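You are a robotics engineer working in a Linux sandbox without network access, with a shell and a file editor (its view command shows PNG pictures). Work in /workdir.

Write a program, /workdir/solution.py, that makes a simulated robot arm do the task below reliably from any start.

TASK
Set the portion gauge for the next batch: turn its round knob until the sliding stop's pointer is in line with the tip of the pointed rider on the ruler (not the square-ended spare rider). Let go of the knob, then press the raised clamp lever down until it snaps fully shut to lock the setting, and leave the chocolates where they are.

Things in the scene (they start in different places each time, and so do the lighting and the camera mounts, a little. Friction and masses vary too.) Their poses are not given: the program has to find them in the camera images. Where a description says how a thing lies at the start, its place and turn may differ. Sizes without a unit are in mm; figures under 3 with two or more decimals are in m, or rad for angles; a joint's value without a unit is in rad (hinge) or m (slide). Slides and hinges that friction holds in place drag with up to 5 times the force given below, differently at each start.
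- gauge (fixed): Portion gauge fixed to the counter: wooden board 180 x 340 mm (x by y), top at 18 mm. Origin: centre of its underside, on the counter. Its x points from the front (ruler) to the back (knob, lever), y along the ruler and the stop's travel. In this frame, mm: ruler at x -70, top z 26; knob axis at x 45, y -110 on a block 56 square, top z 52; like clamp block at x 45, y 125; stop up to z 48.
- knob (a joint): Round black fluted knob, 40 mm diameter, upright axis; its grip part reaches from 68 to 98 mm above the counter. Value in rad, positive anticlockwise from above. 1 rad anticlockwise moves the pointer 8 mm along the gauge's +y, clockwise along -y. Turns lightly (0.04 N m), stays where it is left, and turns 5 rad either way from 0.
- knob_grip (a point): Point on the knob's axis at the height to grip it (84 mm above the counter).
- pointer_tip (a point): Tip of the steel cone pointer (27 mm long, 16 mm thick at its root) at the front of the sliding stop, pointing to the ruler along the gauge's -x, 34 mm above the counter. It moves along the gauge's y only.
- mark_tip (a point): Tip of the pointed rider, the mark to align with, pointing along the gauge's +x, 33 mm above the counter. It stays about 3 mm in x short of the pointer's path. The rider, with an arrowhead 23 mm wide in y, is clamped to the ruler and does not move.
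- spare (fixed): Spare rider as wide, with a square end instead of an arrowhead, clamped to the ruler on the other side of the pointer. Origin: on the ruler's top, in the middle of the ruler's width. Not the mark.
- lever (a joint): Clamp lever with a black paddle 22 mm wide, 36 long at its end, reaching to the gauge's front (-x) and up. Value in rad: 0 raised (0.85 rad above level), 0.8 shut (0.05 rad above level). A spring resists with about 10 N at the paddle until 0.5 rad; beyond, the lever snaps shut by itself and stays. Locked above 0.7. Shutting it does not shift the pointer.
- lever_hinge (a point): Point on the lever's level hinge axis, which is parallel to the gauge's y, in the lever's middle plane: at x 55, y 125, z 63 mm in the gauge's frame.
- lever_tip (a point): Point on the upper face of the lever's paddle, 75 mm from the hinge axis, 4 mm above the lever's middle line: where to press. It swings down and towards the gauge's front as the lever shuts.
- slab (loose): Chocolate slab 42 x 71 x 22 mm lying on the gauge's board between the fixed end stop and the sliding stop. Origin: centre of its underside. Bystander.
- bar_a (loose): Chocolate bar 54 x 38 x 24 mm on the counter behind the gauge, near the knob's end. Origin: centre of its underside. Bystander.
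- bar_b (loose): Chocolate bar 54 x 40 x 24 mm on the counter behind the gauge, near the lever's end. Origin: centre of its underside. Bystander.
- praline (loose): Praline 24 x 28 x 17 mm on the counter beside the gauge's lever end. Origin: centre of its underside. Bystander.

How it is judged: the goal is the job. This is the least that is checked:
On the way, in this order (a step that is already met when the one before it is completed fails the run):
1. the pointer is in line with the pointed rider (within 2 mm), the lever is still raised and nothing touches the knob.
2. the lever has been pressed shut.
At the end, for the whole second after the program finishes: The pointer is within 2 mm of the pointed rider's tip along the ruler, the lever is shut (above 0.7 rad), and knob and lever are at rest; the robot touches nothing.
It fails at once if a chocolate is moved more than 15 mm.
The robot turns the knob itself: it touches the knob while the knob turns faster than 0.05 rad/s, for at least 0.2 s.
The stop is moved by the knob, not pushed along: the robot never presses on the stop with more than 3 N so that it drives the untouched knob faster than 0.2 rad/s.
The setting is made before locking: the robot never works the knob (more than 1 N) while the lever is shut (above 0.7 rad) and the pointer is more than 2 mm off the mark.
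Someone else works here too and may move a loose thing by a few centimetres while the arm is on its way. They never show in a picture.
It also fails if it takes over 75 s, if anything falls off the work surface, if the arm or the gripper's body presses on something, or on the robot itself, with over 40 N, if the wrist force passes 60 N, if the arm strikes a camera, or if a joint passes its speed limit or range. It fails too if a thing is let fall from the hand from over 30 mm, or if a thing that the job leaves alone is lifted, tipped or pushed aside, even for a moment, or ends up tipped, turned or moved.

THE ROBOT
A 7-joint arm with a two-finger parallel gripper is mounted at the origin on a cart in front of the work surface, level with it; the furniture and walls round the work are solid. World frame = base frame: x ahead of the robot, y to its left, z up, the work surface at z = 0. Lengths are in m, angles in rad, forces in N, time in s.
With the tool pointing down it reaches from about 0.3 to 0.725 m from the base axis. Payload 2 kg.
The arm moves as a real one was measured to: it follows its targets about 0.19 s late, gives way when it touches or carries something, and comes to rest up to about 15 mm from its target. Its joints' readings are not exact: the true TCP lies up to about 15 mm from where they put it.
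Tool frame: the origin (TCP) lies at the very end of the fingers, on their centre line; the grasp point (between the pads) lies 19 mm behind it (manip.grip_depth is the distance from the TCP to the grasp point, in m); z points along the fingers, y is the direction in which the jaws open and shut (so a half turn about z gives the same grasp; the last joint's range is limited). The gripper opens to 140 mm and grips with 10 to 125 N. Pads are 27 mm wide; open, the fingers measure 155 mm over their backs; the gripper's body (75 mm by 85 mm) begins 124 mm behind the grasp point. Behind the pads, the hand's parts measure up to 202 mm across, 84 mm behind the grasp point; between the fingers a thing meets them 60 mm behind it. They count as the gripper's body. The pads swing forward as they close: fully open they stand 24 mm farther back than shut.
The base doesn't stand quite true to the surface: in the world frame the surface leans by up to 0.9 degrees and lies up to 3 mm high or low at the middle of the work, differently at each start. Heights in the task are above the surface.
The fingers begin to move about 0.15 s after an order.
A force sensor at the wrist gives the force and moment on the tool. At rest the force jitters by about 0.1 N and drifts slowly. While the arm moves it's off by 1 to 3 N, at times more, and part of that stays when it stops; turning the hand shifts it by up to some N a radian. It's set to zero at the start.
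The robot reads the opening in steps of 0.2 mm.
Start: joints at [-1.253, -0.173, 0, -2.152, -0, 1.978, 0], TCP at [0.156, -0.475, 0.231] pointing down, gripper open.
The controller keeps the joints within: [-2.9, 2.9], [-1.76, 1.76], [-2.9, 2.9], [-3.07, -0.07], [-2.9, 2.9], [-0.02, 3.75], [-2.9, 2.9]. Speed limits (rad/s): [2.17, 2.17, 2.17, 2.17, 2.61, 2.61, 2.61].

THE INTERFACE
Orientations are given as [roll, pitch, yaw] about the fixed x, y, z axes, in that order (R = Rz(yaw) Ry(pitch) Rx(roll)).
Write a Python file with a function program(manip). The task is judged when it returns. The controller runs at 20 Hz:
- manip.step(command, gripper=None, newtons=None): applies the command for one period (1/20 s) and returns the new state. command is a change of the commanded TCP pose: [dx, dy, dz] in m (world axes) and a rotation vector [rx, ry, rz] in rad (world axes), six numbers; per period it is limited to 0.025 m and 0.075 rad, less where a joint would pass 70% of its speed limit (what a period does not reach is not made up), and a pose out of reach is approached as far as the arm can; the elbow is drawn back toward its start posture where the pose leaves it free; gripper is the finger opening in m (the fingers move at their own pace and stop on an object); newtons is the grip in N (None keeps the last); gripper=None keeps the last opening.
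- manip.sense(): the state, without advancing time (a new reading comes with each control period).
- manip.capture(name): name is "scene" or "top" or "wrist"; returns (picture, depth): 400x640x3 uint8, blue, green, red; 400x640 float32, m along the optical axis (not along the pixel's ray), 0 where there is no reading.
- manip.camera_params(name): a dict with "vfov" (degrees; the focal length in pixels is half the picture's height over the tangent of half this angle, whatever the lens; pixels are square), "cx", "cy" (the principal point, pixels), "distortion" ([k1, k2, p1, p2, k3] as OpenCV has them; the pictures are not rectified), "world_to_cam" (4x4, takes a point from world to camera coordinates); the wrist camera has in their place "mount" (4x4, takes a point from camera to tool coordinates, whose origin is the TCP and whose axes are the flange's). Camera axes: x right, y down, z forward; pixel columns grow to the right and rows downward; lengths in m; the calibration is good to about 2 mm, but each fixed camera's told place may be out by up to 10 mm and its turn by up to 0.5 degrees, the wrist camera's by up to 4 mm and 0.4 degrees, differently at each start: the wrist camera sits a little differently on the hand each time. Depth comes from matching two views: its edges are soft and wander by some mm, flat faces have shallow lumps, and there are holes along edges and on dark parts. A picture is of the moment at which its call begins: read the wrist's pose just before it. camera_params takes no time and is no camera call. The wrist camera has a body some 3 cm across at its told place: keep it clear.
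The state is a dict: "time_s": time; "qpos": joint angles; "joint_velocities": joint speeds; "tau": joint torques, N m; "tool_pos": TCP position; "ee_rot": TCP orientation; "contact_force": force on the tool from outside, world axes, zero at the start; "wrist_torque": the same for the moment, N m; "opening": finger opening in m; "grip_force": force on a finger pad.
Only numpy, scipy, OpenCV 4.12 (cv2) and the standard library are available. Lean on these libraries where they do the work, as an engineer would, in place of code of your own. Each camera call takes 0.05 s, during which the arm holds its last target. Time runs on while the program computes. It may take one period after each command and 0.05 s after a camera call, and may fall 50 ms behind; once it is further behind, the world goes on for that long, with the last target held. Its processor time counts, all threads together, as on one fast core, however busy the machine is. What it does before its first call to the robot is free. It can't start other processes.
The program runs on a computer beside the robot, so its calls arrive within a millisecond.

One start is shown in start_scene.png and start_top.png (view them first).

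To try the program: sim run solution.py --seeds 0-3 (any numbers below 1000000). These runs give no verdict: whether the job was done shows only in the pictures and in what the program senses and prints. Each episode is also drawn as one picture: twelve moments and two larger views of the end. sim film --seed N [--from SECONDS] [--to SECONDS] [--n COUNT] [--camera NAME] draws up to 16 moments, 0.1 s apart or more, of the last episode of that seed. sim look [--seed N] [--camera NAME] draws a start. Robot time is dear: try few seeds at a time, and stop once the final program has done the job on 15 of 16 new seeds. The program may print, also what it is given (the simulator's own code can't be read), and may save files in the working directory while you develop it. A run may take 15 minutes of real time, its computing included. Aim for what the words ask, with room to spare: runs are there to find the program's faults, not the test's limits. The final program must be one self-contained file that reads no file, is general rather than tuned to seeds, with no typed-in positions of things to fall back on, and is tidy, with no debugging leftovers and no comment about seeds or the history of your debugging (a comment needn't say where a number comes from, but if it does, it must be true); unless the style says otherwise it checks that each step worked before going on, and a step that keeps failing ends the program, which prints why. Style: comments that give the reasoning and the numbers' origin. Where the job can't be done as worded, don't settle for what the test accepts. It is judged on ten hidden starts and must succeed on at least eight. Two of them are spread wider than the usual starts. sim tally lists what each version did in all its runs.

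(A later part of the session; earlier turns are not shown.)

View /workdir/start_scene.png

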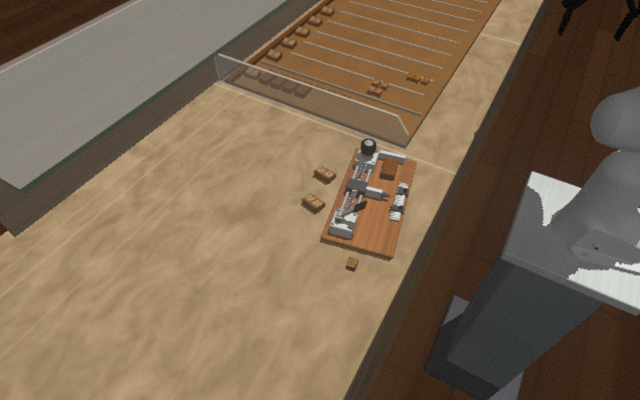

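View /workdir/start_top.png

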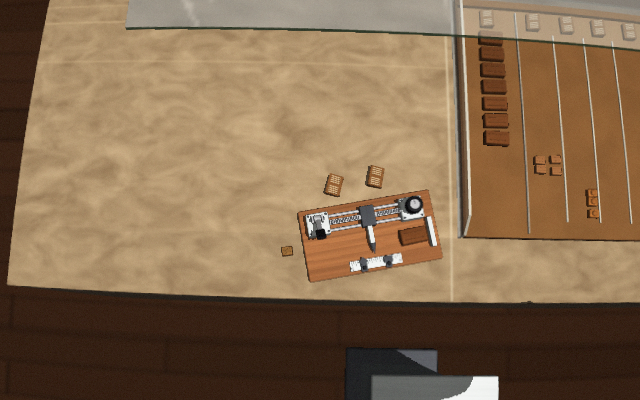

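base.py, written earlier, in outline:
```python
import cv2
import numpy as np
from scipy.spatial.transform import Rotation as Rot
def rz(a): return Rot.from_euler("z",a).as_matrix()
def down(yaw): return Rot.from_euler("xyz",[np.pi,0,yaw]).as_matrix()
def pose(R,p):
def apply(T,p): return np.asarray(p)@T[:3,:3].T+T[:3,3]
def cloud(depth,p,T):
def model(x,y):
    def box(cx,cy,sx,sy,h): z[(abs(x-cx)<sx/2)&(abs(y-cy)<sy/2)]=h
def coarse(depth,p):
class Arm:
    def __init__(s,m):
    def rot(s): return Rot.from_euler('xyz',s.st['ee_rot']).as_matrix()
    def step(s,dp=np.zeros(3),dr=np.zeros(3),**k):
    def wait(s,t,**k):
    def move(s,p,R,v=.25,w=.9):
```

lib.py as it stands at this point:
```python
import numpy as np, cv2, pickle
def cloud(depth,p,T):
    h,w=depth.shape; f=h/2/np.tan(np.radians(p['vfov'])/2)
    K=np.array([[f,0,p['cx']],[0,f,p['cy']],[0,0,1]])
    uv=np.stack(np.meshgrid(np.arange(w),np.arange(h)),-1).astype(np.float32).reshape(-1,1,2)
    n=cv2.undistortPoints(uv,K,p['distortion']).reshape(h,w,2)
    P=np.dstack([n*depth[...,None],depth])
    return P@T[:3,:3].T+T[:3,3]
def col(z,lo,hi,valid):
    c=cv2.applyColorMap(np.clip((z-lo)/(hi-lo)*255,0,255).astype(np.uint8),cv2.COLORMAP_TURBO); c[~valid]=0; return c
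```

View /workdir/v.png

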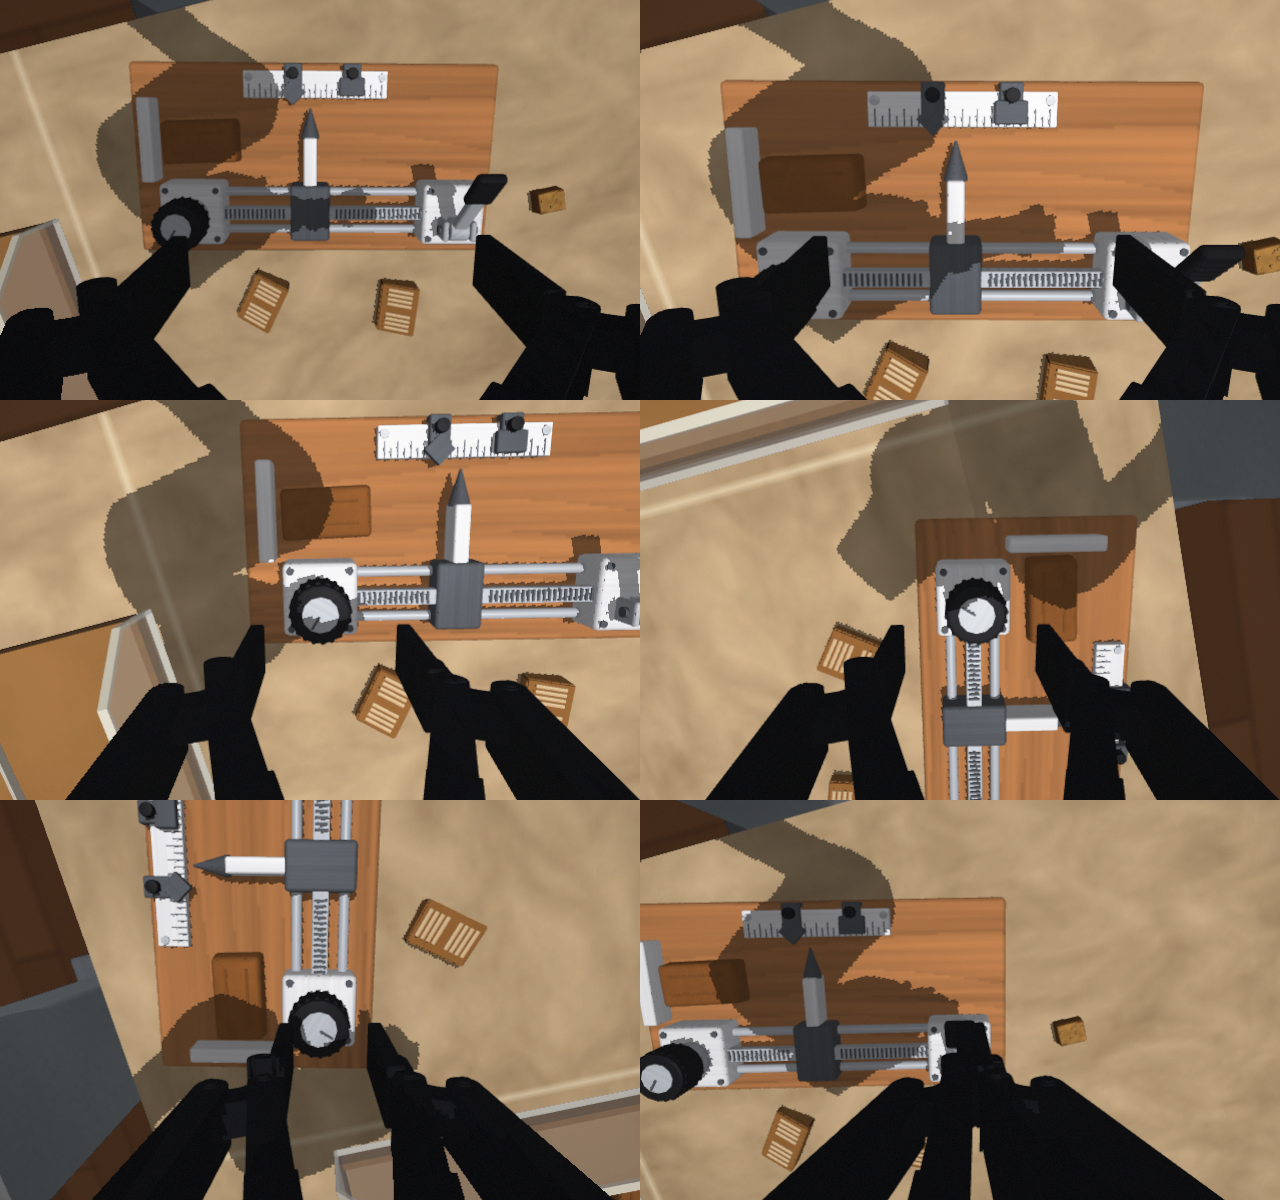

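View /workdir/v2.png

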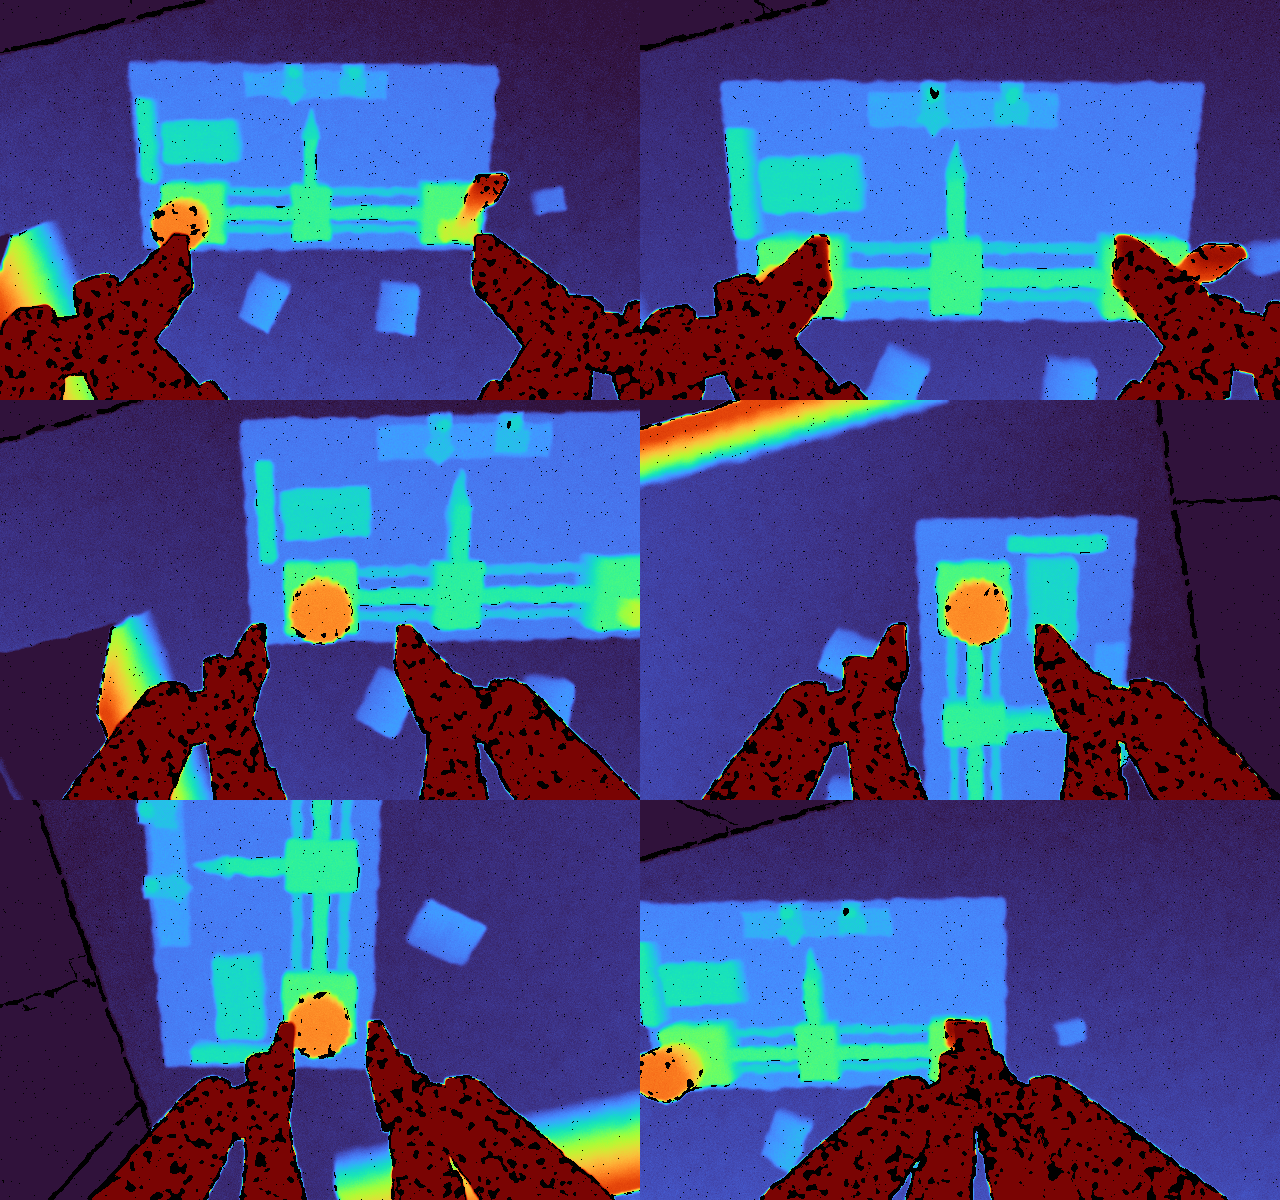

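```bash
cd /workdir; cat > vis.py <<'E'
from base import *
from scipy.optimize import least_squares
def intr(p):
    f=200/np.tan(np.radians(p['vfov'])/2); return np.array([[f,0,p['cx']],[0,f,p['cy']],[0,0,1]])
def rectify(s,G,xs,ys,z,img=None):
    X,Y=np.meshgrid(xs,ys,indexing='ij'); P=apply(np.linalg.inv(s['T'])@G,np.dstack([X,Y,np.full_like(X,z)]))
    uv=cv2.projectPoints(P.reshape(-1,3),np.zeros(3),np.zeros(3),intr(s['p']),s['p']['distortion'])[0].reshape(*X.shape,2).astype(np.float32)
    return cv2.remap(s['im'] if img is None else img,uv,None,cv2.INTER_CUBIC)
def refine(s,G):
    W=cloud(s['d'],s['p'],s['T']); ok=s['d']>0
    for it in range(2):
        P=apply(np.linalg.inv(G),W); x,y,z=P.transpose(2,0,1)
        k=ok&(x>-.075)&(x<.005)&(y>-.06)&(y<.15)&(abs(z-.018)<.03)
        Q=P[k]; A=np.c_[Q[:,:2],np.ones(len(Q))]; c=np.array([0,0,np.median(Q[:,2])])
        for tol in (.005,.003,.002,.0015):
            j=abs(Q[:,2]-A@c)<tol; c=np.linalg.lstsq(A[j],Q[j,2],rcond=None)[0]
        G=G@pose(Rot.from_rotvec([c[1],-c[0],0]).as_matrix(),[0,0,c[2]-.018])
        P=apply(np.linalg.inv(G),W); x,y,z=P.transpose(2,0,1)
        # edge
        hi=(ok&(z>.009)&(z<.021)); lo=ok&(z<=.009)&(z>-.01)
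        e=hi&(cv2.dilate(lo.astype(np.uint8),np.ones((3,3)))>0)
        C=(np.linalg.inv(G)@s['T'])[:3,3]
        Q=P[e]; Q=C+(Q-C)*((.018-C[2])/(Q[:,2]-C[2]))[:,None]
        Q=Q[(abs(Q[:,0])<.115)&(abs(Q[:,1])<.195)][:,:2]
        def r(v):
            q=abs((Q-v[:2])@rz(v[2])[:2,:2]); return np.maximum(q[:,0]-.09,q[:,1]-.17)-v[3]
        v=least_squares(lambda v:np.r_[r(v),v[3]*3],np.zeros(4),loss='cauchy',f_scale=.003 if it==0 else .001,x_scale=[.01,.01,.05,.01]).x
        print(len(Q),v,np.median(abs(r(v))))
        G=G@pose(rz(v[2]),[v[0],v[1],0])
    return G
E
python3 - <<'E'
from vis import *
import pickle
from lib import col
rows=[]
for f in ('5040','5160'):
    G,S,L=pickle.load(open(f'd/p1_{f}.pkl','rb'))
    for i in (0,1,2):
        s=S[i]; g=refine(s,G); print(g[:3,3].round(4),Rot.from_matrix(g[:3,:3]).as_euler('xyz').round(4))
        xs=np.arange(-.09,0.0,.00025); ys=np.arange(-.07,.07,.00025)
        z=apply(np.linalg.inv(g),cloud(s['d'],s['p'],s['T']))[...,2]
        if i: rows.append(np.hstack([rectify(s,g,xs,ys,.0335),rectify(s,g,xs,ys,.0335,col(z,.015,.05,s['d']>0))]))
cv2.imwrite('v.png',np.vstack(rows))
E
```

View /workdir/v.png

```text
1193 [ 0.00863136 -0.00689224  0.00227412 -0.00122327] 0.0006033301222355615
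1209 [-3.58941568e-06 -1.24777149e-04 -4.21338564e-04 -1.24784463e-03] 0.0006217179284458388
[0.5107 0.2011 0.0043] [-0.0064 -0.0175 -0.2424]
1393 [ 0.0064348  -0.00414329  0.0034739  -0.00099835] 0.00046887033624025973
1417 [-2.88058779e-05 -7.26718237e-05 -1.64357088e-04 -1.04807383e-03] 0.00046753252542519326
[0.5092 0.2044 0.005 ] [-0.004  -0.0178 -0.241 ]
1120 [ 0.00556984 -0.00575473  0.00513895 -0.0006469 ] 0.000455138187817547
1144 [ 3.65212910e-05  3.97587468e-05  8.17079259e-06 -6.78159052e-04] 0.00045601955931926647
[0.5081 0.2031 0.0026] [-0.009  -0.0153 -0.2391]
1308 [ 0.01195632 -0.02567703  0.01331632 -0.00199325] 0.0005851340274014064
1250 [-5.10572790e-05 -2.22582917e-04 -5.37247667e-04 -2.10021012e-03] 0.0005776908836653133
[0.533  0.1591 0.0066] [-1.600e-02 -1.000e-04  2.222e-01]
1546 [ 0.01075819 -0.02344462  0.0161484  -0.00177717] 0.0006019639723483378
1476 [-9.19856665e-05 -2.92357557e-04  2.96539839e-04 -1.85667537e-03] 0.0004991617211136238
[0.5314 0.161  0.0063] [-0.0136 -0.0031  0.2259]
1108 [ 0.00960795 -0.02465698  0.0176659  -0.00164292] 0.00047139584511798937
1186 [-0.00010118 -0.00017796 -0.00092678 -0.00175601] 0.00046835305311904857
[0.5305 0.1597 0.0046] [-0.0171 -0.001   0.2262]
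```

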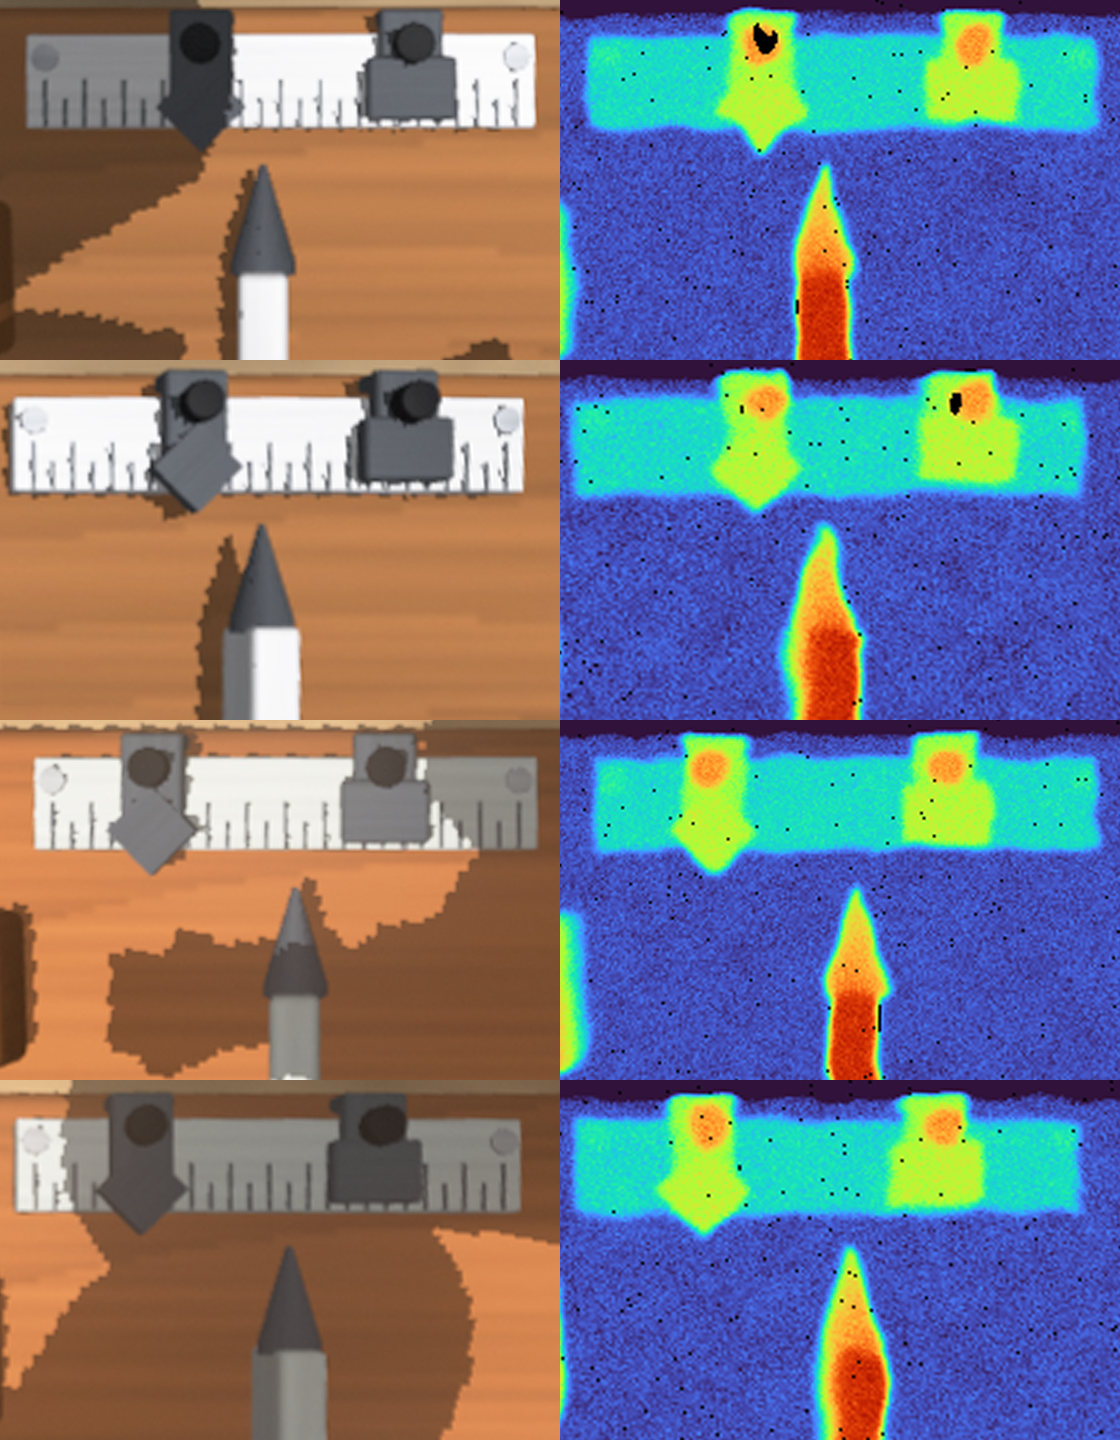

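```bash
cd /workdir; python3 - <<'E'
from vis import *
import pickle
from lib import col
G,S,L=pickle.load(open('d/p1_5040.pkl','rb'))
im=np.full((1000,1200,3),255,np.uint8)
def plot(a,b,ox,oy,sc,c):
    for u,v in zip((ox+a*sc).astype(int),(oy-b*sc).astype(int)):
        if 0<=u<1200 and 0<=v<1000: im[v,u]=c
for i in range(0,1200,30): im[:,i]=225
for i in range(0,1000,30): im[i]=225
for s,c in ((S[0],(255,0,0)),(S[1],(0,0,255))):
    g=refine(s,G); P=apply(np.linalg.inv(g),cloud(s['d'],s['p'],s['T']))[s['d']>0]
    Q=P[abs(P[:,1]-.125)<.009]; plot(Q[:,0],Q[:,2],150,480,3000,c)
    Q=Q[(Q[:,2]>.1)&(Q[:,2]<.15)]; print('r',np.percentile(np.hypot(Q[:,0]-.055,Q[:,2]-.063),[1,50,99]))
s=S[2]; g=refine(s,G); P=apply(np.linalg.inv(g),cloud(s['d'],s['p'],s['T']))[s['d']>0]
Q=P[abs(P[:,1]+.11)<.004]; plot(Q[:,0],Q[:,2],600,480,3000,(0,0,0))
for s,c in ((S[2],(255,0,0)),(S[4],(0,0,255)),(S[5],(0,150,0))):
    P=cloud(s['d'],s['p'],s['p']['mount'])[s['d']>0]; P=P[P[:,2]<.005]
    plot(P[:,1],-P[:,2],300,960,3000,c); plot(P[:,0],-P[:,2],900,960,3000,c)
cv2.imwrite('v.png',im)
for st,p,R in L[135:185:2]: print(round(st['time_s'],2),(p*1e3).round(1),((st['tool_pos']-p)*1e3).round(1),st['contact_force'].round(1))
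E
```

View /workdir/v.png

```text
1193 [ 0.00863136 -0.00689224  0.00227412 -0.00122327] 0.0006033301222355615
1209 [-3.58941568e-06 -1.24777149e-04 -4.21338564e-04 -1.24784463e-03] 0.0006217179284458388
r [0.04627214 0.0701863  0.08660719]
1393 [ 0.0064348  -0.00414329  0.0034739  -0.00099835] 0.00046887033624025973
1417 [-2.88058779e-05 -7.26718237e-05 -1.64357088e-04 -1.04807383e-03] 0.00046753252542519326
r [0.05576676 0.07933187 0.08707992]
1120 [ 0.00556984 -0.00575473  0.00513895 -0.0006469 ] 0.000455138187817547
1144 [ 3.65212910e-05  3.97587468e-05  8.17079259e-06 -6.78159052e-04] 0.00045601955931926647
7.03 [513.7 207.6 109.6] [-4.5  0.9 -4.3] [-0.7 -0.5  0.1]
7.13 [513.7 207.6 109.6] [-3.9  0.6 -4.3] [-1.  -0.   0.2]
7.23 [513.7 207.6 109.6] [-3.6  0.5 -4.4] [-0.8  0.1  0. ]
7.33 [513.7 207.6 109.6] [-3.5  0.3 -4.5] [-0.8 -0.1 -0.1]
7.43 [513.7 207.6 109.6] [-3.5  0.2 -4.5] [-0.9 -0.1  0. ]
7.53 [513.7 207.6 109.6] [-3.3 -0.  -4.6] [-0.8 -0.1 -0. ]
7.63 [513.7 207.6 109.6] [-3.3 -0.2 -4.7] [-0.8 -0.1 -0. ]
7.78 [513.7 207.6 109.6] [-3.2 -0.4 -4.8] [-0.6  0.  -0.2]
7.88 [514.1 202.  111.5] [-3.5  5.  -6.8] [-0.7  0.   0.1]
7.98 [515.  187.4 116.6] [ -3.8  18.5 -11.6] [-1.5  0.5 -0.6]
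8.08 [516.3 167.  123.7] [ -2.2  33.4 -16.7] [-1.   1.6 -0.5]
8.18 [517.7 144.2 131.6] [  1.7  43.9 -20.5] [-1.1  1.9 -0.3]
8.28 [519.1 122.2 139.2] [  5.5  46.1 -21.8] [-0.1  0.9 -0.8]
8.38 [520.3 104.4 145.4] [  8.1  39.2 -19.9] [-1.1 -0.7  0.7]
8.48 [521.   93.8 149.1] [  9.9  25.2 -15. ] [-1.1 -1.4  1. ]
8.58 [521.1  92.4 149.6] [10.8  7.3 -8.3] [-0.5 -1.7 -0.3]
8.68 [521.1  92.4 149.6] [10.5 -2.8 -3.8] [-0.6 -2.1  0.1]
8.78 [521.1  92.4 149.6] [ 9.5 -4.5 -2.4] [-0.4 -0.1  0.2]
8.88 [521.1  92.4 149.6] [ 8.4 -3.9 -3. ] [-0.8 -0.  -0.2]
8.98 [521.1  92.4 149.6] [ 7.5 -3.6 -3.7] [-1.  -0.3  0.2]
9.08 [521.1  92.4 149.6] [ 7.1 -3.4 -4. ] [-1.1 -0.3  0. ]
9.18 [521.1  92.4 149.6] [ 7.  -3.4 -4.1] [-0.9 -0.3  0. ]
9.28 [521.1  92.4 149.6] [ 7.  -3.4 -4.1] [-0.9 -0.3  0. ]
9.38 [521.1  92.4 149.6] [ 7.  -3.3 -4.1] [-0.8 -0.2 -0. ]
9.48 [521.1  92.4 149.6] [ 7.  -3.3 -4. ] [-0.9 -0.3  0. ]
```

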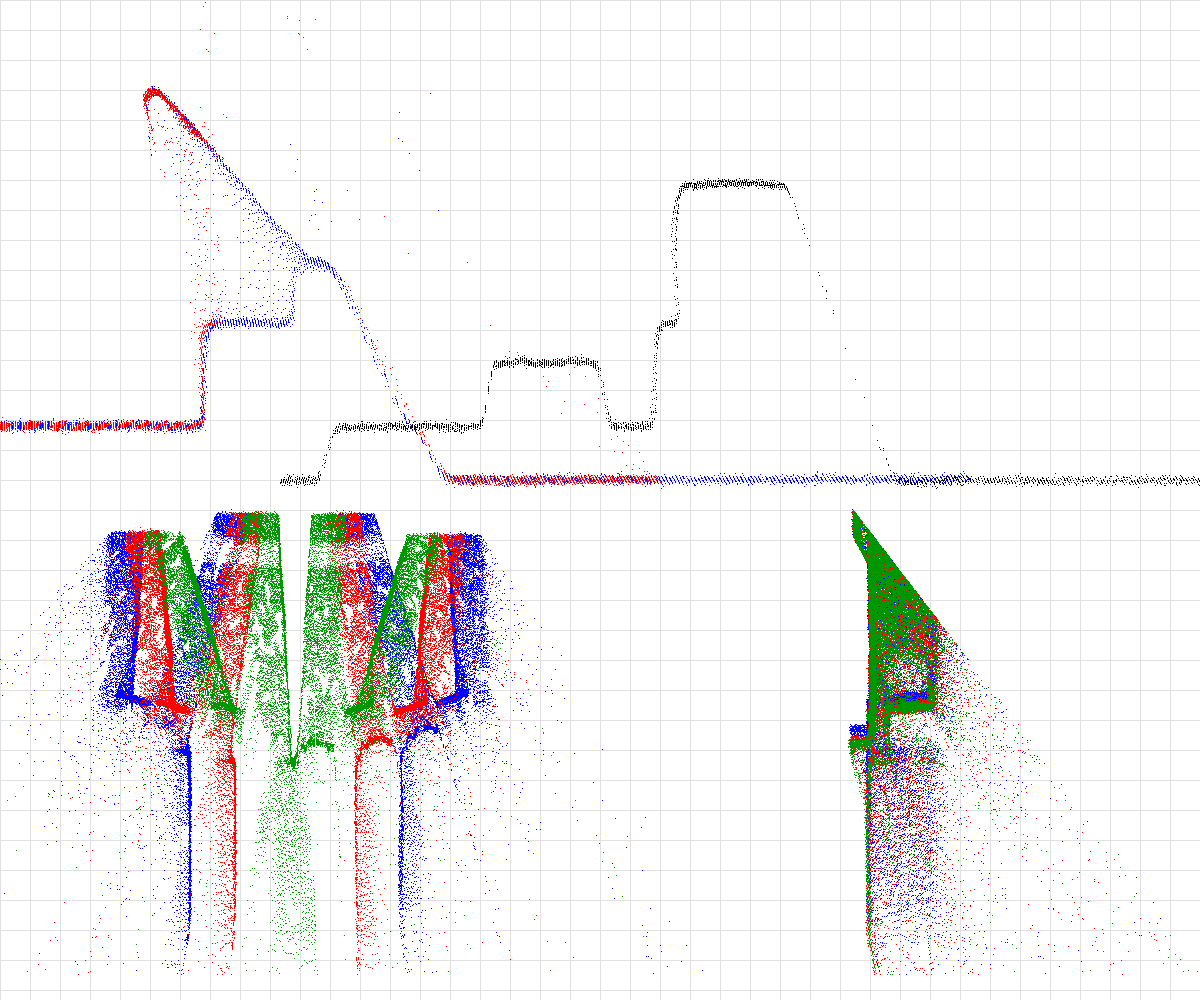

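```bash
cd /workdir; cat > solution.py <<'E'
"""Set the portion gauge's pointer to the pointed rider, then shut the clamp lever.

The top camera only says roughly where the gauge is. All else is measured with the wrist
camera from close by, so most of the error in the arm's joint readings cancels out.
Lengths are in m. "Task" marks a figure taken from the task's description.
"""
from collections import deque

import cv2
import numpy as np
from scipy.optimize import least_squares
from scipy.spatial.transform import Rotation

cv2.setNumThreads(1)  # processor time counts for all threads together

# The gauge in its own frame (task).
BOARD_HALF = np.array([0.090, 0.170])
BOARD_TOP = 0.018
KNOB_TOP = np.array([0.045, -0.110, 0.098])
KNOB_GRIP_Z = 0.084
KNOB_DIAMETER = 0.040
TRAVEL_PER_RAD = 0.008
TIPS_Z = 0.0335  # between the pointer's tip (34 mm) and the mark's (33 mm)
HINGE = np.array([0.055, 0.125, 0.063])
LEVER_RISE = 0.85  # the lever's angle above level at value 0
PADDLE_FACE = 0.004  # upper face above the lever's middle line
LEVER_LOCKED = 0.7

# The robot (task).
PERIOD = 0.05
LAG_PERIODS = 4  # it follows 0.19 s late
PAD_HALF_WIDTH = 0.0135
WRIST_RANGE = 2.55  # joint 7 stops at 2.9 rad; the rest is margin

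# Choices.
WORK_Z = 0.135  # TCP height for looking and travelling: 37 mm over the knob
HIGH_Z = 0.175  # the same near the raised lever, whose top was measured at 130 mm
VIEW_X = 0.023  # the camera sits 73 mm off the tool's axis: this puts it over the tips
OPEN = 0.062  # 11 mm of room on each side of the knob, yet slim beside the counter's divider
GRIP_N = 40  # the knob drags with 0.2 N m at most, which is 10 N of friction at its rim
PRESS_RADIUS = 0.073  # the paddle was measured to end 86 mm from the hinge
AIM = 0.0005  # a quarter of the 2 mm allowed
ACCEPT = 0.0012  # still safe to lock if there is no time or try left to do better
LAST_TURN_START = 47.0  # s; one more turn and the lever then still fit into 75 s


class Failure(Exception):
    """A step that did not work; the message says why."""


# ---------------------------------------------------------------------------- geometry

def pose(rotation, position):
    T = np.eye(4)
    T[:3, :3], T[:3, 3] = rotation.as_matrix(), position
    return T


def apply(T, points):
    return np.asarray(points) @ T[:3, :3].T + T[:3, 3]


def about_z(angle):
    return Rotation.from_euler("z", angle)


def yaw_of(T):
    return np.arctan2(T[1, 0], T[0, 0])


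def beyond(vector, dead_band):
    """The part of a vector that reaches beyond a dead band."""
    return vector * max(0.0, 1 - dead_band / (np.linalg.norm(vector) + 1e-12))


def capped(vector, limit):
    return vector - beyond(vector, limit)


def fit_plane(points, tolerances):
    """z = a x + b y + c of the dominant, nearly level plane, shedding outliers by stages."""
    A = np.c_[points[:, :2], np.ones(len(points))]
    plane = np.array([0, 0, np.median(points[:, 2])])
    for tolerance in tolerances:
        near = abs(points[:, 2] - A @ plane) < tolerance
        plane = np.linalg.lstsq(A[near], points[near, 2], rcond=None)[0]
    return plane


# ---------------------------------------------------------------------------- vision

class View:
    """A picture and its depth, with the camera's pose in the world."""

    def __init__(self, picture, depth, params, camera):
        self.picture, self.camera, self.valid = picture, camera, depth > 0
        rows, cols = depth.shape
        focal = rows / 2 / np.tan(np.radians(params["vfov"]) / 2)
        self.K = np.array([[focal, 0, params["cx"]], [0, focal, params["cy"]], [0, 0, 1]])
        self.distortion = np.asarray(params["distortion"], float)
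        rays = cv2.initInverseRectificationMap(
            self.K, self.distortion, np.eye(3), np.eye(3), (cols, rows), cv2.CV_32FC1)
        self.cloud = np.dstack([rays[0] * depth, rays[1] * depth, depth])

    def points(self, frame):
        """Each pixel's 3-D point in the given frame; NaN where depth has a hole."""
        points = apply(np.linalg.inv(frame) @ self.camera, self.cloud)
        points[~self.valid] = np.nan
        return points

    def plan(self, image, frame, xs, ys, z):
        """Resample an image on a grid (rows xs, columns ys) at height z of the frame."""
        grid = np.stack(np.broadcast_arrays(xs[:, None], ys[None, :], z), -1)
        local = apply(np.linalg.inv(self.camera) @ frame, grid.reshape(-1, 3))
        pixels = cv2.projectPoints(local, np.zeros(3), np.zeros(3), self.K, self.distortion)[0]
        pixels = pixels.reshape(len(xs), len(ys), 2).astype(np.float32)
        return cv2.remap(image.astype(np.float32), pixels, None, cv2.INTER_LINEAR)


def gauge_height(x, y):
    """The gauge's fixed parts as a height map in its own frame."""
    z = np.zeros_like(x)
    z[(abs(x) < BOARD_HALF[0]) & (abs(y) < BOARD_HALF[1])] = BOARD_TOP
    for block_y in (KNOB_TOP[1], HINGE[1]):  # 56 mm square, 52 mm high (task)
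        z[(abs(x - KNOB_TOP[0]) < 0.028) & (abs(y - block_y) < 0.028)] = 0.052
    z[np.hypot(x - KNOB_TOP[0], y - KNOB_TOP[1]) < KNOB_DIAMETER / 2] = KNOB_TOP[2]
    return z


def find_gauge(view):
    """Rough pose of the gauge: match its height map to the top camera's, over place and turn."""
    points = view.points(np.eye(4))[view.valid]
    x, y, z = points.T
    points = points[(x > 0.2) & (x < 0.85) & (abs(y) < 0.7) & (z > -0.04) & (z < 0.16)]
    if len(points) < 5000:
        raise Failure("the top camera does not see the counter")
    counter = fit_plane(points, (0.015, 0.010, 0.006, 0.005))
    height = points[:, 2] - points[:, :2] @ counter[:2] - counter[2]

    cell, half = 0.004, 50  # the template, 2 x 50 cells across, holds the board at any turn
    edges = np.arange(0.1, 0.95, cell), np.arange(-0.8, 0.8, cell)
    total, count = (cv2.GaussianBlur(np.histogram2d(*points[:, :2].T, edges, weights=w)[0], (0, 0), 0.7)
                    for w in (height, None))

    def relief(h):  # drops the counter's lumps; the root lets the low board count beside tall parts
        return np.sqrt(np.clip(h - 0.004, 0, 0.1)).astype(np.float32)

    scene = relief(total / np.maximum(count, 1e-3))
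    u, v = np.mgrid[-half:half + 1, -half:half + 1] * cell
    matches = []
    for yaw in np.radians(np.arange(-90, 91, 3)):  # the ruler's side faces the robot
        c, s = np.cos(yaw), np.sin(yaw)
        template = relief(gauge_height(c * u + s * v, c * v - s * u))
        _, score, _, (j, i) = cv2.minMaxLoc(cv2.matchTemplate(scene, template, cv2.TM_CCORR))
        matches.append((score / (template ** 2).sum(), yaw, i + half, j + half))
    score, yaw, i, j = max(matches)
    if score < 0.75:  # 1 is a perfect match
        raise Failure("no gauge found in the top picture")
    x, y = edges[0][i] + cell / 2, edges[1][j] + cell / 2
    return pose(about_z(yaw), [x, y, counter @ [x, y, 1]])


def refine_gauge(view, gauge):
    """Exact pose of the gauge from a wrist view: the board's top face, then its outline."""
    for slack in (0.004, 0.001):
        points = view.points(gauge)
        x, y, z = np.moveaxis(points, -1, 0)
        # The front half of the board, away from the slab, is mostly bare wood.
        bare = (x > -0.07) & (x < 0) & (y > -0.05) & (y < 0.14) & (abs(z - BOARD_TOP) < 0.04)
        if bare.sum() < 2000:
            raise Failure("the wrist camera does not see the gauge's board")
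        a, b, c = fit_plane(points[bare][::3], (0.005, 0.003, 0.002, 0.0015))
        gauge = gauge @ pose(Rotation.from_rotvec([b, -a, 0]), [0, 0, c - BOARD_TOP])

        # The outline is where the soft depth edge passes half the board's height. Those
        # points are moved along their rays up to the top face, where the real edge is.
        points = view.points(gauge)
        z = points[..., 2]
        counter = cv2.dilate((abs(z) <= BOARD_TOP / 2).astype(np.uint8), np.ones((3, 3))) > 0
        rim = points[counter & (z > BOARD_TOP / 2) & (z < BOARD_TOP + 0.003)]
        eye = (np.linalg.inv(gauge) @ view.camera)[:3, 3]
        rim = (eye + (rim - eye) * (BOARD_TOP - eye[2]) / (rim[:, 2:] - eye[2]))[:, :2]
        rim = rim[(abs(rim) < BOARD_HALF + 0.045).all(1)]
        if len(rim) < 300:
            raise Failure("the wrist camera does not see the board's outline")

        def misfit(q):  # shift x, shift y, turn, and a margin that absorbs the edge's bias
            local = (rim - q[:2]) @ about_z(q[2]).as_matrix()[:2, :2]
            return (abs(local) - BOARD_HALF).max(1) - q[3]

        fit = least_squares(misfit, np.zeros(4), loss="cauchy", f_scale=slack,
                            x_scale=[0.01, 0.01, 0.05, 0.01])
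        gauge = gauge @ pose(about_z(fit.x[2]), [*fit.x[:2], 0])
    if np.median(abs(fit.fun)) > 0.002 or abs(fit.x[3]) > 0.005:
        raise Failure("the outline seen does not fit the gauge's board")
    return gauge


def find_tips(view, gauge):
    """The y of the pointer's tip and of the mark's tip, in the gauge's frame.

    Depth edges wander too much for this, so colour is used: both are grey against orange
    wood, in light and shadow alike. Only the pointed rider juts out over the ruler's edge.
    """
    cell = 0.0004
    xs, ys = np.arange(-0.070, -0.020, cell), np.arange(-0.065, 0.065, cell)
    colour = view.plan(view.picture, gauge, xs, ys, TIPS_Z)
    height = view.plan(view.points(gauge)[..., 2], gauge, xs, ys, TIPS_Z)
    warmth = (colour[..., 2] - colour[..., 0]) / (colour.sum(-1) + 1)
    wood, ruler = np.median(warmth[xs > -0.050]), np.median(warmth[xs < -0.062])
    grey = warmth < (wood + ruler) / 2
    ruler_rows = np.flatnonzero(grey.mean(1) > 0.5)
    if wood - ruler < 0.08 or not len(ruler_rows):
        raise Failure("the ruler cannot be told from the board")
    past_edge = xs - xs[ruler_rows[-1]]

    def middle(name, near, far, widths):
        """Centre line of the raised grey shape between two distances from the ruler's edge."""
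        rows = (past_edge > near) & (past_edge < far)
        count, labels = cv2.connectedComponents(grey[rows].astype(np.uint8))
        found = []
        for label in range(1, count):
            blob = labels == label
            width = blob.sum() * cell / rows.sum()
            if widths[0] < width < widths[1] and (height[rows][blob] > BOARD_TOP + 0.006).mean() > 0.3:
                found.append(ys[np.nonzero(blob)[1]].mean())
        if len(found) != 1:
            raise Failure(f"{len(found)} candidates for the {name} in the picture")
        return found[0]

    # As measured in wrist pictures, the arrowhead juts out 6 mm and the cone begins at 9 mm.
    return (middle("pointer", 0.013, 0.030, (0.004, 0.014)),
            middle("pointed rider", 0.001, 0.0045, (0.003, 0.014)))


def find_knob(view, gauge):
    """World position of the centre of the knob's top: the pale cap inside the black rim."""
    points = view.points(gauge)[view.valid]
    offset = points - KNOB_TOP
    top = points[(np.hypot(offset[:, 0], offset[:, 1]) < 0.04) & (abs(offset[:, 2]) < 0.012)]
    if len(top) < 800:
        raise Failure("the knob is not in view")
    x, y, z = np.median(top, 0)
    span = np.arange(-0.016, 0.0161, 0.0004)  # stays inside the knob's 20 mm radius
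    plan = view.plan(view.picture, gauge, x + span, y + span, z).mean(-1).astype(np.uint8)
    plan[np.hypot(span[:, None], span[None, :]) > span[-1]] = 0
    # A low threshold keeps a part of the cap that lies in shadow.
    cap = (plan > 0.35 * np.percentile(plan, 90)).astype(np.uint8)
    outlines = cv2.findContours(cap, cv2.RETR_EXTERNAL, cv2.CHAIN_APPROX_NONE)[0]
    if not outlines:
        raise Failure("the knob's cap is not visible")
    hull = cv2.convexHull(max(outlines, key=cv2.contourArea))
    (column, row), radius = cv2.minEnclosingCircle(hull)
    if cv2.contourArea(hull) < 0.8 * np.pi * radius ** 2 or radius * 0.0004 < 0.007:
        raise Failure("the knob's cap does not look round")
    return apply(gauge, [x + span[0] + row * 0.0004, y + span[0] + column * 0.0004, z])


def lever_value(view, gauge):
    """The lever's joint value, from the depth points on its paddle."""
    x, y, z = (view.points(gauge)[view.valid] - HINGE).T
    radius = np.hypot(x, z)
    paddle = (abs(y) < 0.008) & (radius > 0.055) & (radius < 0.078) & (x < -0.025) & (z > -0.004)
    if paddle.sum() < 40:
        raise Failure("the lever's paddle is not in view")
    rise = np.arctan2(z[paddle], -x[paddle]) - np.arcsin(PADDLE_FACE / radius[paddle])
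    return LEVER_RISE - np.median(rise)


# ---------------------------------------------------------------------------- motion

class Arm:
    """Keeps the tool pointing down along a reference pose: position, yaw and a small tilt.

    Friction leaves the arm up to 15 mm off its target, so in slow moves the error against
    the reference (delayed by the arm's lag) is integrated into a trim on the command.
    """

    GAIN = 0.12  # per period: a time constant of twice the lag, which keeps the loop calm

    def __init__(self, manip):
        self.manip, self.state = manip, manip.sense()
        self.position, self.yaw = np.array(self.state["tool_pos"]), self.state["ee_rot"][2]
        self.tilt = np.zeros(3)
        self.trim, self.turn_trim = np.zeros(3), np.zeros(3)
        self.sent = self.position.copy(), self.rotation()
        self.past = deque([self.sent], maxlen=LAG_PERIODS + 1)
        self.rest_force = np.zeros(3)

    def rotation(self):
        return Rotation.from_euler("xyz", self.state["ee_rot"])

    def force(self):
        return self.state["contact_force"] - self.rest_force

    def tare(self):
        self.rest_force = np.array(self.state["contact_force"])

    def errors(self):
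        position, rotation = self.past[0]
        return position - self.state["tool_pos"], (rotation * self.rotation().inv()).as_rotvec()

    def step(self, mode="servo", **gripper):
        """One period. Modes: "free" (no feedback), "servo", "hold" (the hand is on the knob)."""
        rotation = Rotation.from_rotvec(self.tilt) * Rotation.from_euler("xyz", [np.pi, 0, self.yaw])
        self.past.append((self.position.copy(), rotation))
        if mode == "servo":
            error, turn_error = self.errors()
            self.trim = capped(self.trim + self.GAIN * beyond(error, 0.0003), 0.03)
            self.turn_trim = capped(self.turn_trim + self.GAIN * beyond(turn_error, 0.003), 0.06)
        elif mode == "hold":
            # The knob now fixes the hand's place: yield to forces above the sensor's 3 N error.
            self.trim = capped(self.trim + 5e-5 * beyond(self.force(), 3.0), 0.03)
        position, sent = self.sent
        target = Rotation.from_rotvec(self.turn_trim) * rotation
        # Staying within the controller's limits per period keeps `sent` equal to its target.
        shift = capped(self.position + self.trim - position, 0.024)
        turn = capped((target * sent.inv()).as_rotvec(), 0.074)
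        self.sent = position + shift, Rotation.from_rotvec(turn) * sent
        self.state = self.manip.step(np.r_[shift, turn], **gripper)

    def wait(self, seconds, mode="free"):
        for _ in range(round(seconds / PERIOD)):
            self.step(mode)

    def move(self, position=None, yaw=None, tilt=None, speed=0.25, mode="free", max_force=20):
        """Straight move with a soft start and stop. False if it was stopped by a force."""
        start = np.r_[self.position, self.yaw, self.tilt]
        goal = np.r_[self.position if position is None else position,
                     self.yaw if yaw is None else yaw, self.tilt if tilt is None else tilt]
        change = goal - start
        seconds = max(np.linalg.norm(change[:3]) / speed, abs(change[3]) / 1.25)
        # A box of speed smoothed by a 0.4 s window: never faster than the speeds above.
        profile = np.convolve(np.ones(int(seconds / PERIOD) + 1), np.hanning(10)[1:-1])
        for share in np.cumsum(profile) / profile.sum():
            now = start + share * change
            self.position, self.yaw, self.tilt = now[:3], now[3], now[4:]
            self.step(mode)
            if np.linalg.norm(self.force()) > max_force:
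                return False
        return True

    def travel(self, position, yaw=None, tilt=None, speed=0.25):
        """A move through free space, where any contact ends the job."""
        if not self.move(position, yaw, tilt, speed):
            raise Failure("the arm met something on its way")

    def back_off(self, position):
        """Leave a contact: no force limit, as the force can only fall."""
        self.move(position, speed=0.12, max_force=np.inf)

    def settle(self, tolerance=0.001):
        """Servo onto the reference, for 2 s at most. Returns the distance that remains."""
        self.wait(0.2)
        for _ in range(40):
            self.step()
            error, turn_error = (np.linalg.norm(e) for e in self.errors())
            if error < tolerance and turn_error < 10 * tolerance:
                break
        return error

    def set_fingers(self, opening, mode="free"):
        """Order an opening and wait until the fingers have stopped. Returns their opening."""
        self.step(mode, gripper=opening, newtons=GRIP_N)
        recent = deque(maxlen=7)  # 0.3 s: twice the time the fingers take to start
        for _ in range(60):
            self.step(mode)
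            recent.append(self.state["opening"])
            if len(recent) == recent.maxlen and np.ptp(recent) < 0.0005:
                break
        return recent[-1]


# ---------------------------------------------------------------------------- the job

def retried(action, tries=3):
    """Run a step that can safely be repeated; its last failure ends the job."""
    for _ in range(tries - 1):
        try:
            return action()
        except Failure as failure:
            print(f"trying again: {failure}")
    return action()


class Job:
    def __init__(self, manip):
        self.manip, self.arm = manip, Arm(manip)
        self.camera = manip.camera_params("wrist")
        self.mount = np.array(self.camera["mount"])
        self.mount_checked = False
        self.gauge = None
        self.mark_y = 0.0

    def look(self):
        """A wrist view, taken once the arm is still so that pose and picture agree."""
        arm = self.arm
        for _ in range(30):
            before = arm.state["tool_pos"], arm.rotation()
            arm.wait(0.1)
            if (np.linalg.norm(arm.state["tool_pos"] - before[0]) < 0.0005
                    and (arm.rotation() * before[1].inv()).magnitude() < 0.003):
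                break
        arm.state = self.manip.sense()
        tool = pose(arm.rotation(), arm.state["tool_pos"])
        arm.tare()
        return View(*self.manip.capture("wrist"), self.camera, tool @ self.mount)

    def go(self, point, yaw=None, speed=0.25):
        """Travel to a point of the gauge's frame, with the tool square to the board."""
        tilt = np.cross([0, 0, 1], self.gauge[:3, 2])
        self.arm.travel(apply(self.gauge, point), yaw_of(self.gauge) if yaw is None else yaw, tilt, speed)

    def survey(self):
        """A wrist view that also renews the gauge's pose, for the arm's present posture."""
        view = self.look()
        self.gauge = refine_gauge(view, self.gauge)
        return view

    def locate(self):
        def from_above():
            params = self.manip.camera_params("top")
            return find_gauge(View(*self.manip.capture("top"), params, np.linalg.inv(params["world_to_cam"])))

        self.gauge = retried(from_above)
        self.arm.step("free", gripper=OPEN)
        # High enough to clear the divider (about 110 mm) and to see the whole board.
        self.go([VIEW_X, 0, 0.21], speed=0.35)
        self.mark_y = retried(lambda: find_tips(self.survey(), self.gauge))[1]

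    def measure_gap(self):
        """How far the pointer has still to go, seen from straight above the mark."""
        self.go([VIEW_X, self.mark_y, WORK_Z])
        pointer_y, self.mark_y = retried(lambda: find_tips(self.survey(), self.gauge))
        gap = self.mark_y - pointer_y
        print(f"{self.arm.state['time_s']:.1f} s: the mark is {gap * 1000:+.2f} mm from the pointer")
        return gap

    def sight_knob(self):
        return retried(lambda: find_knob(self.look(), self.gauge)), self.arm.rotation().as_matrix()

    def line_up_on_knob(self, angle):
        """Hover over the knob, the wrist wound back for the turn. Returns the knob's top."""
        arm = self.arm
        hover = [*KNOB_TOP[:2], WORK_Z]
        self.go(hover)
        knob, rotation = self.sight_knob()
        centre = arm.yaw + arm.state["qpos"][6]  # the yaw at which joint 7 is at zero
        yaw = arm.yaw if self.mount_checked else arm.yaw - np.copysign(1.5, angle)
        yaw = np.clip(yaw, centre - WRIST_RANGE - min(angle, 0), centre + WRIST_RANGE - max(angle, 0))
        wound = abs(yaw - arm.yaw)
        self.go(hover, yaw)
        if not self.mount_checked and wound > 0.8:
            # The camera sits up to 4 mm off its told place. That error turns with the hand
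            # while the knob stays put, so two sightings at different yaws give it.
            again, turned = self.sight_knob()
            error = np.linalg.solve((turned - rotation)[:2, :2], (again - knob)[:2])
            if np.linalg.norm(error) > 0.012:
                raise Failure("the two sightings of the knob disagree")
            self.mount[:2, 3] -= error
            self.mount_checked = True
            knob = again - turned[:, :2] @ error
        return knob

    def turn_knob(self, angle):
        """Grip the knob from above, turn it about its axis, let go and rise."""
        arm, up = self.arm, self.gauge[:3, 2]
        angle = np.clip(angle, -2 * WRIST_RANGE, 2 * WRIST_RANGE)
        knob = self.line_up_on_knob(angle)
        hover = knob + up * (WORK_Z - KNOB_TOP[2])
        arm.travel(knob + up * 0.012)
        arm.settle(0.002)
        arm.tare()
        grip = knob + up * (KNOB_GRIP_Z - KNOB_TOP[2] - self.manip.grip_depth)
        try:
            if not arm.move(grip, speed=0.06, mode="servo", max_force=10) or arm.settle() > 0.004:
                raise Failure("the fingers did not get down beside the knob")
            arm.tare()
            width = arm.set_fingers(0.0, "hold")
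            if abs(width - KNOB_DIAMETER) > 0.006:
                raise Failure(f"the fingers closed to {width * 1000:.0f} mm, not on the knob")
            if not arm.move(yaw=arm.yaw + angle, mode="hold", max_force=30):
                raise Failure("the knob pushed back too hard")
            # The wrist stops a little short; make that up once.
            arm.wait(0.4, "hold")
            arm.move(yaw=arm.yaw + np.clip(arm.errors()[1] @ up, -0.1, 0.1), mode="hold")
            arm.wait(0.2, "hold")
        except Failure as failure:
            print(f"turn given up: {failure}")  # the next measurement tells what is left to do
        if arm.set_fingers(OPEN) < OPEN - 0.005:
            raise Failure("the fingers did not let go of the knob")
        arm.move(hover, speed=0.09, mode="servo", max_force=np.inf)

    def set_pointer(self):
        gap = self.measure_gap()
        for _ in range(4):
            if abs(gap) < AIM or self.arm.state["time_s"] > LAST_TURN_START:
                break
            self.turn_knob(gap / TRAVEL_PER_RAD)
            gap = self.measure_gap()
        if abs(gap) > ACCEPT:
            raise Failure("the pointer is still off the mark, so the lever stays up")

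    def read_lever(self):
        """Look at the lever from above, the fingers just behind its paddle."""
        self.go([0.035, HINGE[1], HIGH_Z])
        value = retried(lambda: lever_value(self.survey(), self.gauge))
        print(f"{self.arm.state['time_s']:.1f} s: the lever is at {value:.2f} rad")
        return value

    def press_point(self, value):
        """TCP position that lays the shut fingers' front edge on the paddle at a lever value."""
        c, s = np.cos(LEVER_RISE - value), np.sin(LEVER_RISE - value)
        contact = HINGE + PRESS_RADIUS * np.array([-c, 0, s]) + PADDLE_FACE * np.array([s, 0, c])
        return apply(self.gauge, contact + [PAD_HALF_WIDTH, 0, 0])

    def press_lever(self, end_value):
        """Follow the paddle's arc, so that the fingers need not slide on it, then rise."""
        arm = self.arm
        start_value = -0.2  # 15 mm clear of the raised paddle
        arm.travel(self.press_point(start_value), speed=0.1)
        arm.settle(0.0015)
        arm.tare()
        free_trim = arm.trim
        for value in np.arange(start_value, end_value, 0.4 * PERIOD):  # 0.4 rad/s is 30 mm/s
            arm.position = self.press_point(value)
            arm.step()
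            if np.linalg.norm(arm.force()) > 30:  # three times the spring's force
                break
        else:
            arm.wait(0.3)
        arm.trim = free_trim
        arm.back_off(self.press_point(start_value) + self.gauge[:3, 2] * 0.02)

    def lock(self):
        self.arm.step("free", gripper=0.0)
        self.go([VIEW_X, self.mark_y, HIGH_Z])
        self.read_lever()
        # The lever snaps at 0.5 rad and is shut at 0.8: go well past the one, short of the other.
        for end_value in (0.70, 0.78, 0.85):
            self.press_lever(end_value)
            if self.read_lever() > LEVER_LOCKED:
                return
        raise Failure("the lever did not snap shut")

    def run(self):
        self.locate()
        self.set_pointer()
        self.lock()
        gap = self.measure_gap()
        if abs(gap) > 0.002:
            raise Failure("the pointer is off the mark after locking")


def program(manip):
    try:
        Job(manip).run()
        print("done: the pointer is on the mark and the lever is shut")
    except Failure as failure:
        print(f"stopped: {failure}")
E
cat > mkdev.sh <<'E'
cat solution.py - > dev.py <<'F'

_prog=program
def program(manip):
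    import pickle
    class M:
        def __init__(s): s.log=[]; s.caps=[]; s.grip_depth=manip.grip_depth
        def step(s,c,**k):
            st=manip.step(c,**k); s.log.append((st,c,k,J[0].arm.position.copy() if J else None,J[0].arm.trim.copy())); return st
        def sense(s): return manip.sense()
        def camera_params(s,n): return manip.camera_params(n)
        def capture(s,n):
            st=manip.sense(); r=manip.capture(n); s.caps.append((n,st,r,manip.camera_params(n),J[0].gauge,J[0].mount.copy())); return r
    J=[]; init=Job.__init__
    def i2(s,m): init(s,m); J.append(s)
    Job.__init__=i2
    m=M()
    try: _prog(m)
    finally:
        Job.__init__=init
        name='d/run_%04d.pkl'%(J[0].gauge[1,3]*1e4); print(name,'mount err',((J[0].mount-J[0].camera['mount'])[:2,3]*1e3).round(1))
        pickle.dump((m.log,m.caps),open(name,'wb'))
F
E
python3 - <<'E'
from solution import *
import pickle,glob,time
for f in glob.glob('d/start*'):
    o=pickle.load(open(f,'rb')); t=time.time(); p=o['top'][1]; print(find_gauge(View(*o['top'][0],p,np.linalg.inv(p['world_to_cam'])))[:3,3],time.time()-t)
for f in ('5040','5160'):
    G,S,L=pickle.load(open(f'd/p1_{f}.pkl','rb'))
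    for i,s in enumerate(S):
        t=time.time(); v=View(s['im'],s['d'],s['p'],s['T']); t1=time.time()-t
        out=[]
        try: g=refine_gauge(v,G)
        except Failure as e: out.append(e)
        for fn in (find_tips,find_knob,lever_value):
            try: out.append(np.round(fn(v,g),4))
            except Failure as e: out.append(str(e)[:25])
        print(i,g[:3,3].round(4),out,round(t1,2),round(time.time()-t,2))
E
```

```text
[ 0.522      0.15      -0.0012677] 0.16032934188842773
[0.502      0.21       0.00932632] 0.14063358306884766
0 [0.5107 0.2011 0.0043] [array([-0.0046, -0.0202]), "the knob's cap does not l", np.float64(-0.0197)] 0.04 0.13
1 [0.5092 0.2044 0.005 ] [array([-0.0045, -0.0201]), 'the knob is not in view', np.float64(-0.0156)] 0.04 0.11
2 [0.5081 0.2031 0.0026] [array([-0.0047, -0.0216]), array([0.5242, 0.0858, 0.1025]), "the lever's paddle is not"] 0.04 0.12
3 [0.5054 0.2047 0.0032] ['the ruler cannot be told ', array([0.5211, 0.0888, 0.1024]), "the lever's paddle is not"] 0.04 0.11
4 [0.505  0.1999 0.0032] ['0 candidates for the poin', array([0.5216, 0.0823, 0.1026]), "the lever's paddle is not"] 0.04 0.12
5 [0.5123 0.2032 0.0066] [array([-0.0057, -0.0202]), array([0.5277, 0.0845, 0.106 ]), np.float64(-0.0189)] 0.04 0.11
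0 [0.5331 0.1592 0.0066] [array([ 0.0028, -0.033 ]), "the knob's cap does not l", np.float64(-0.0089)] 0.04 0.12
1 [0.5314 0.161  0.0063] [array([ 0.0038, -0.0322]), 'the knob is not in view', np.float64(0.0039)] 0.04 0.12
2 [0.5305 0.1597 0.0046] [array([ 0.0022, -0.0347]), array([0.599 , 0.0636, 0.104 ]), "the lever's paddle is not"] 0.04 0.12
3 [0.5307 0.1635 0.005 ] ['the ruler cannot be told ', array([0.5987, 0.0682, 0.104 ]), "the lever's paddle is not"] 0.04 0.12
4 [0.5264 0.1593 0.0045] ['0 candidates for the poin', array([0.5943, 0.0636, 0.1042]), "the lever's paddle is not"] 0.04 0.12
5 [0.5273 0.1927 0.0087] [array([-0.0291, -0.0621]), 'the knob is not in view', "the lever's paddle is not"] 0.04 0.11
```

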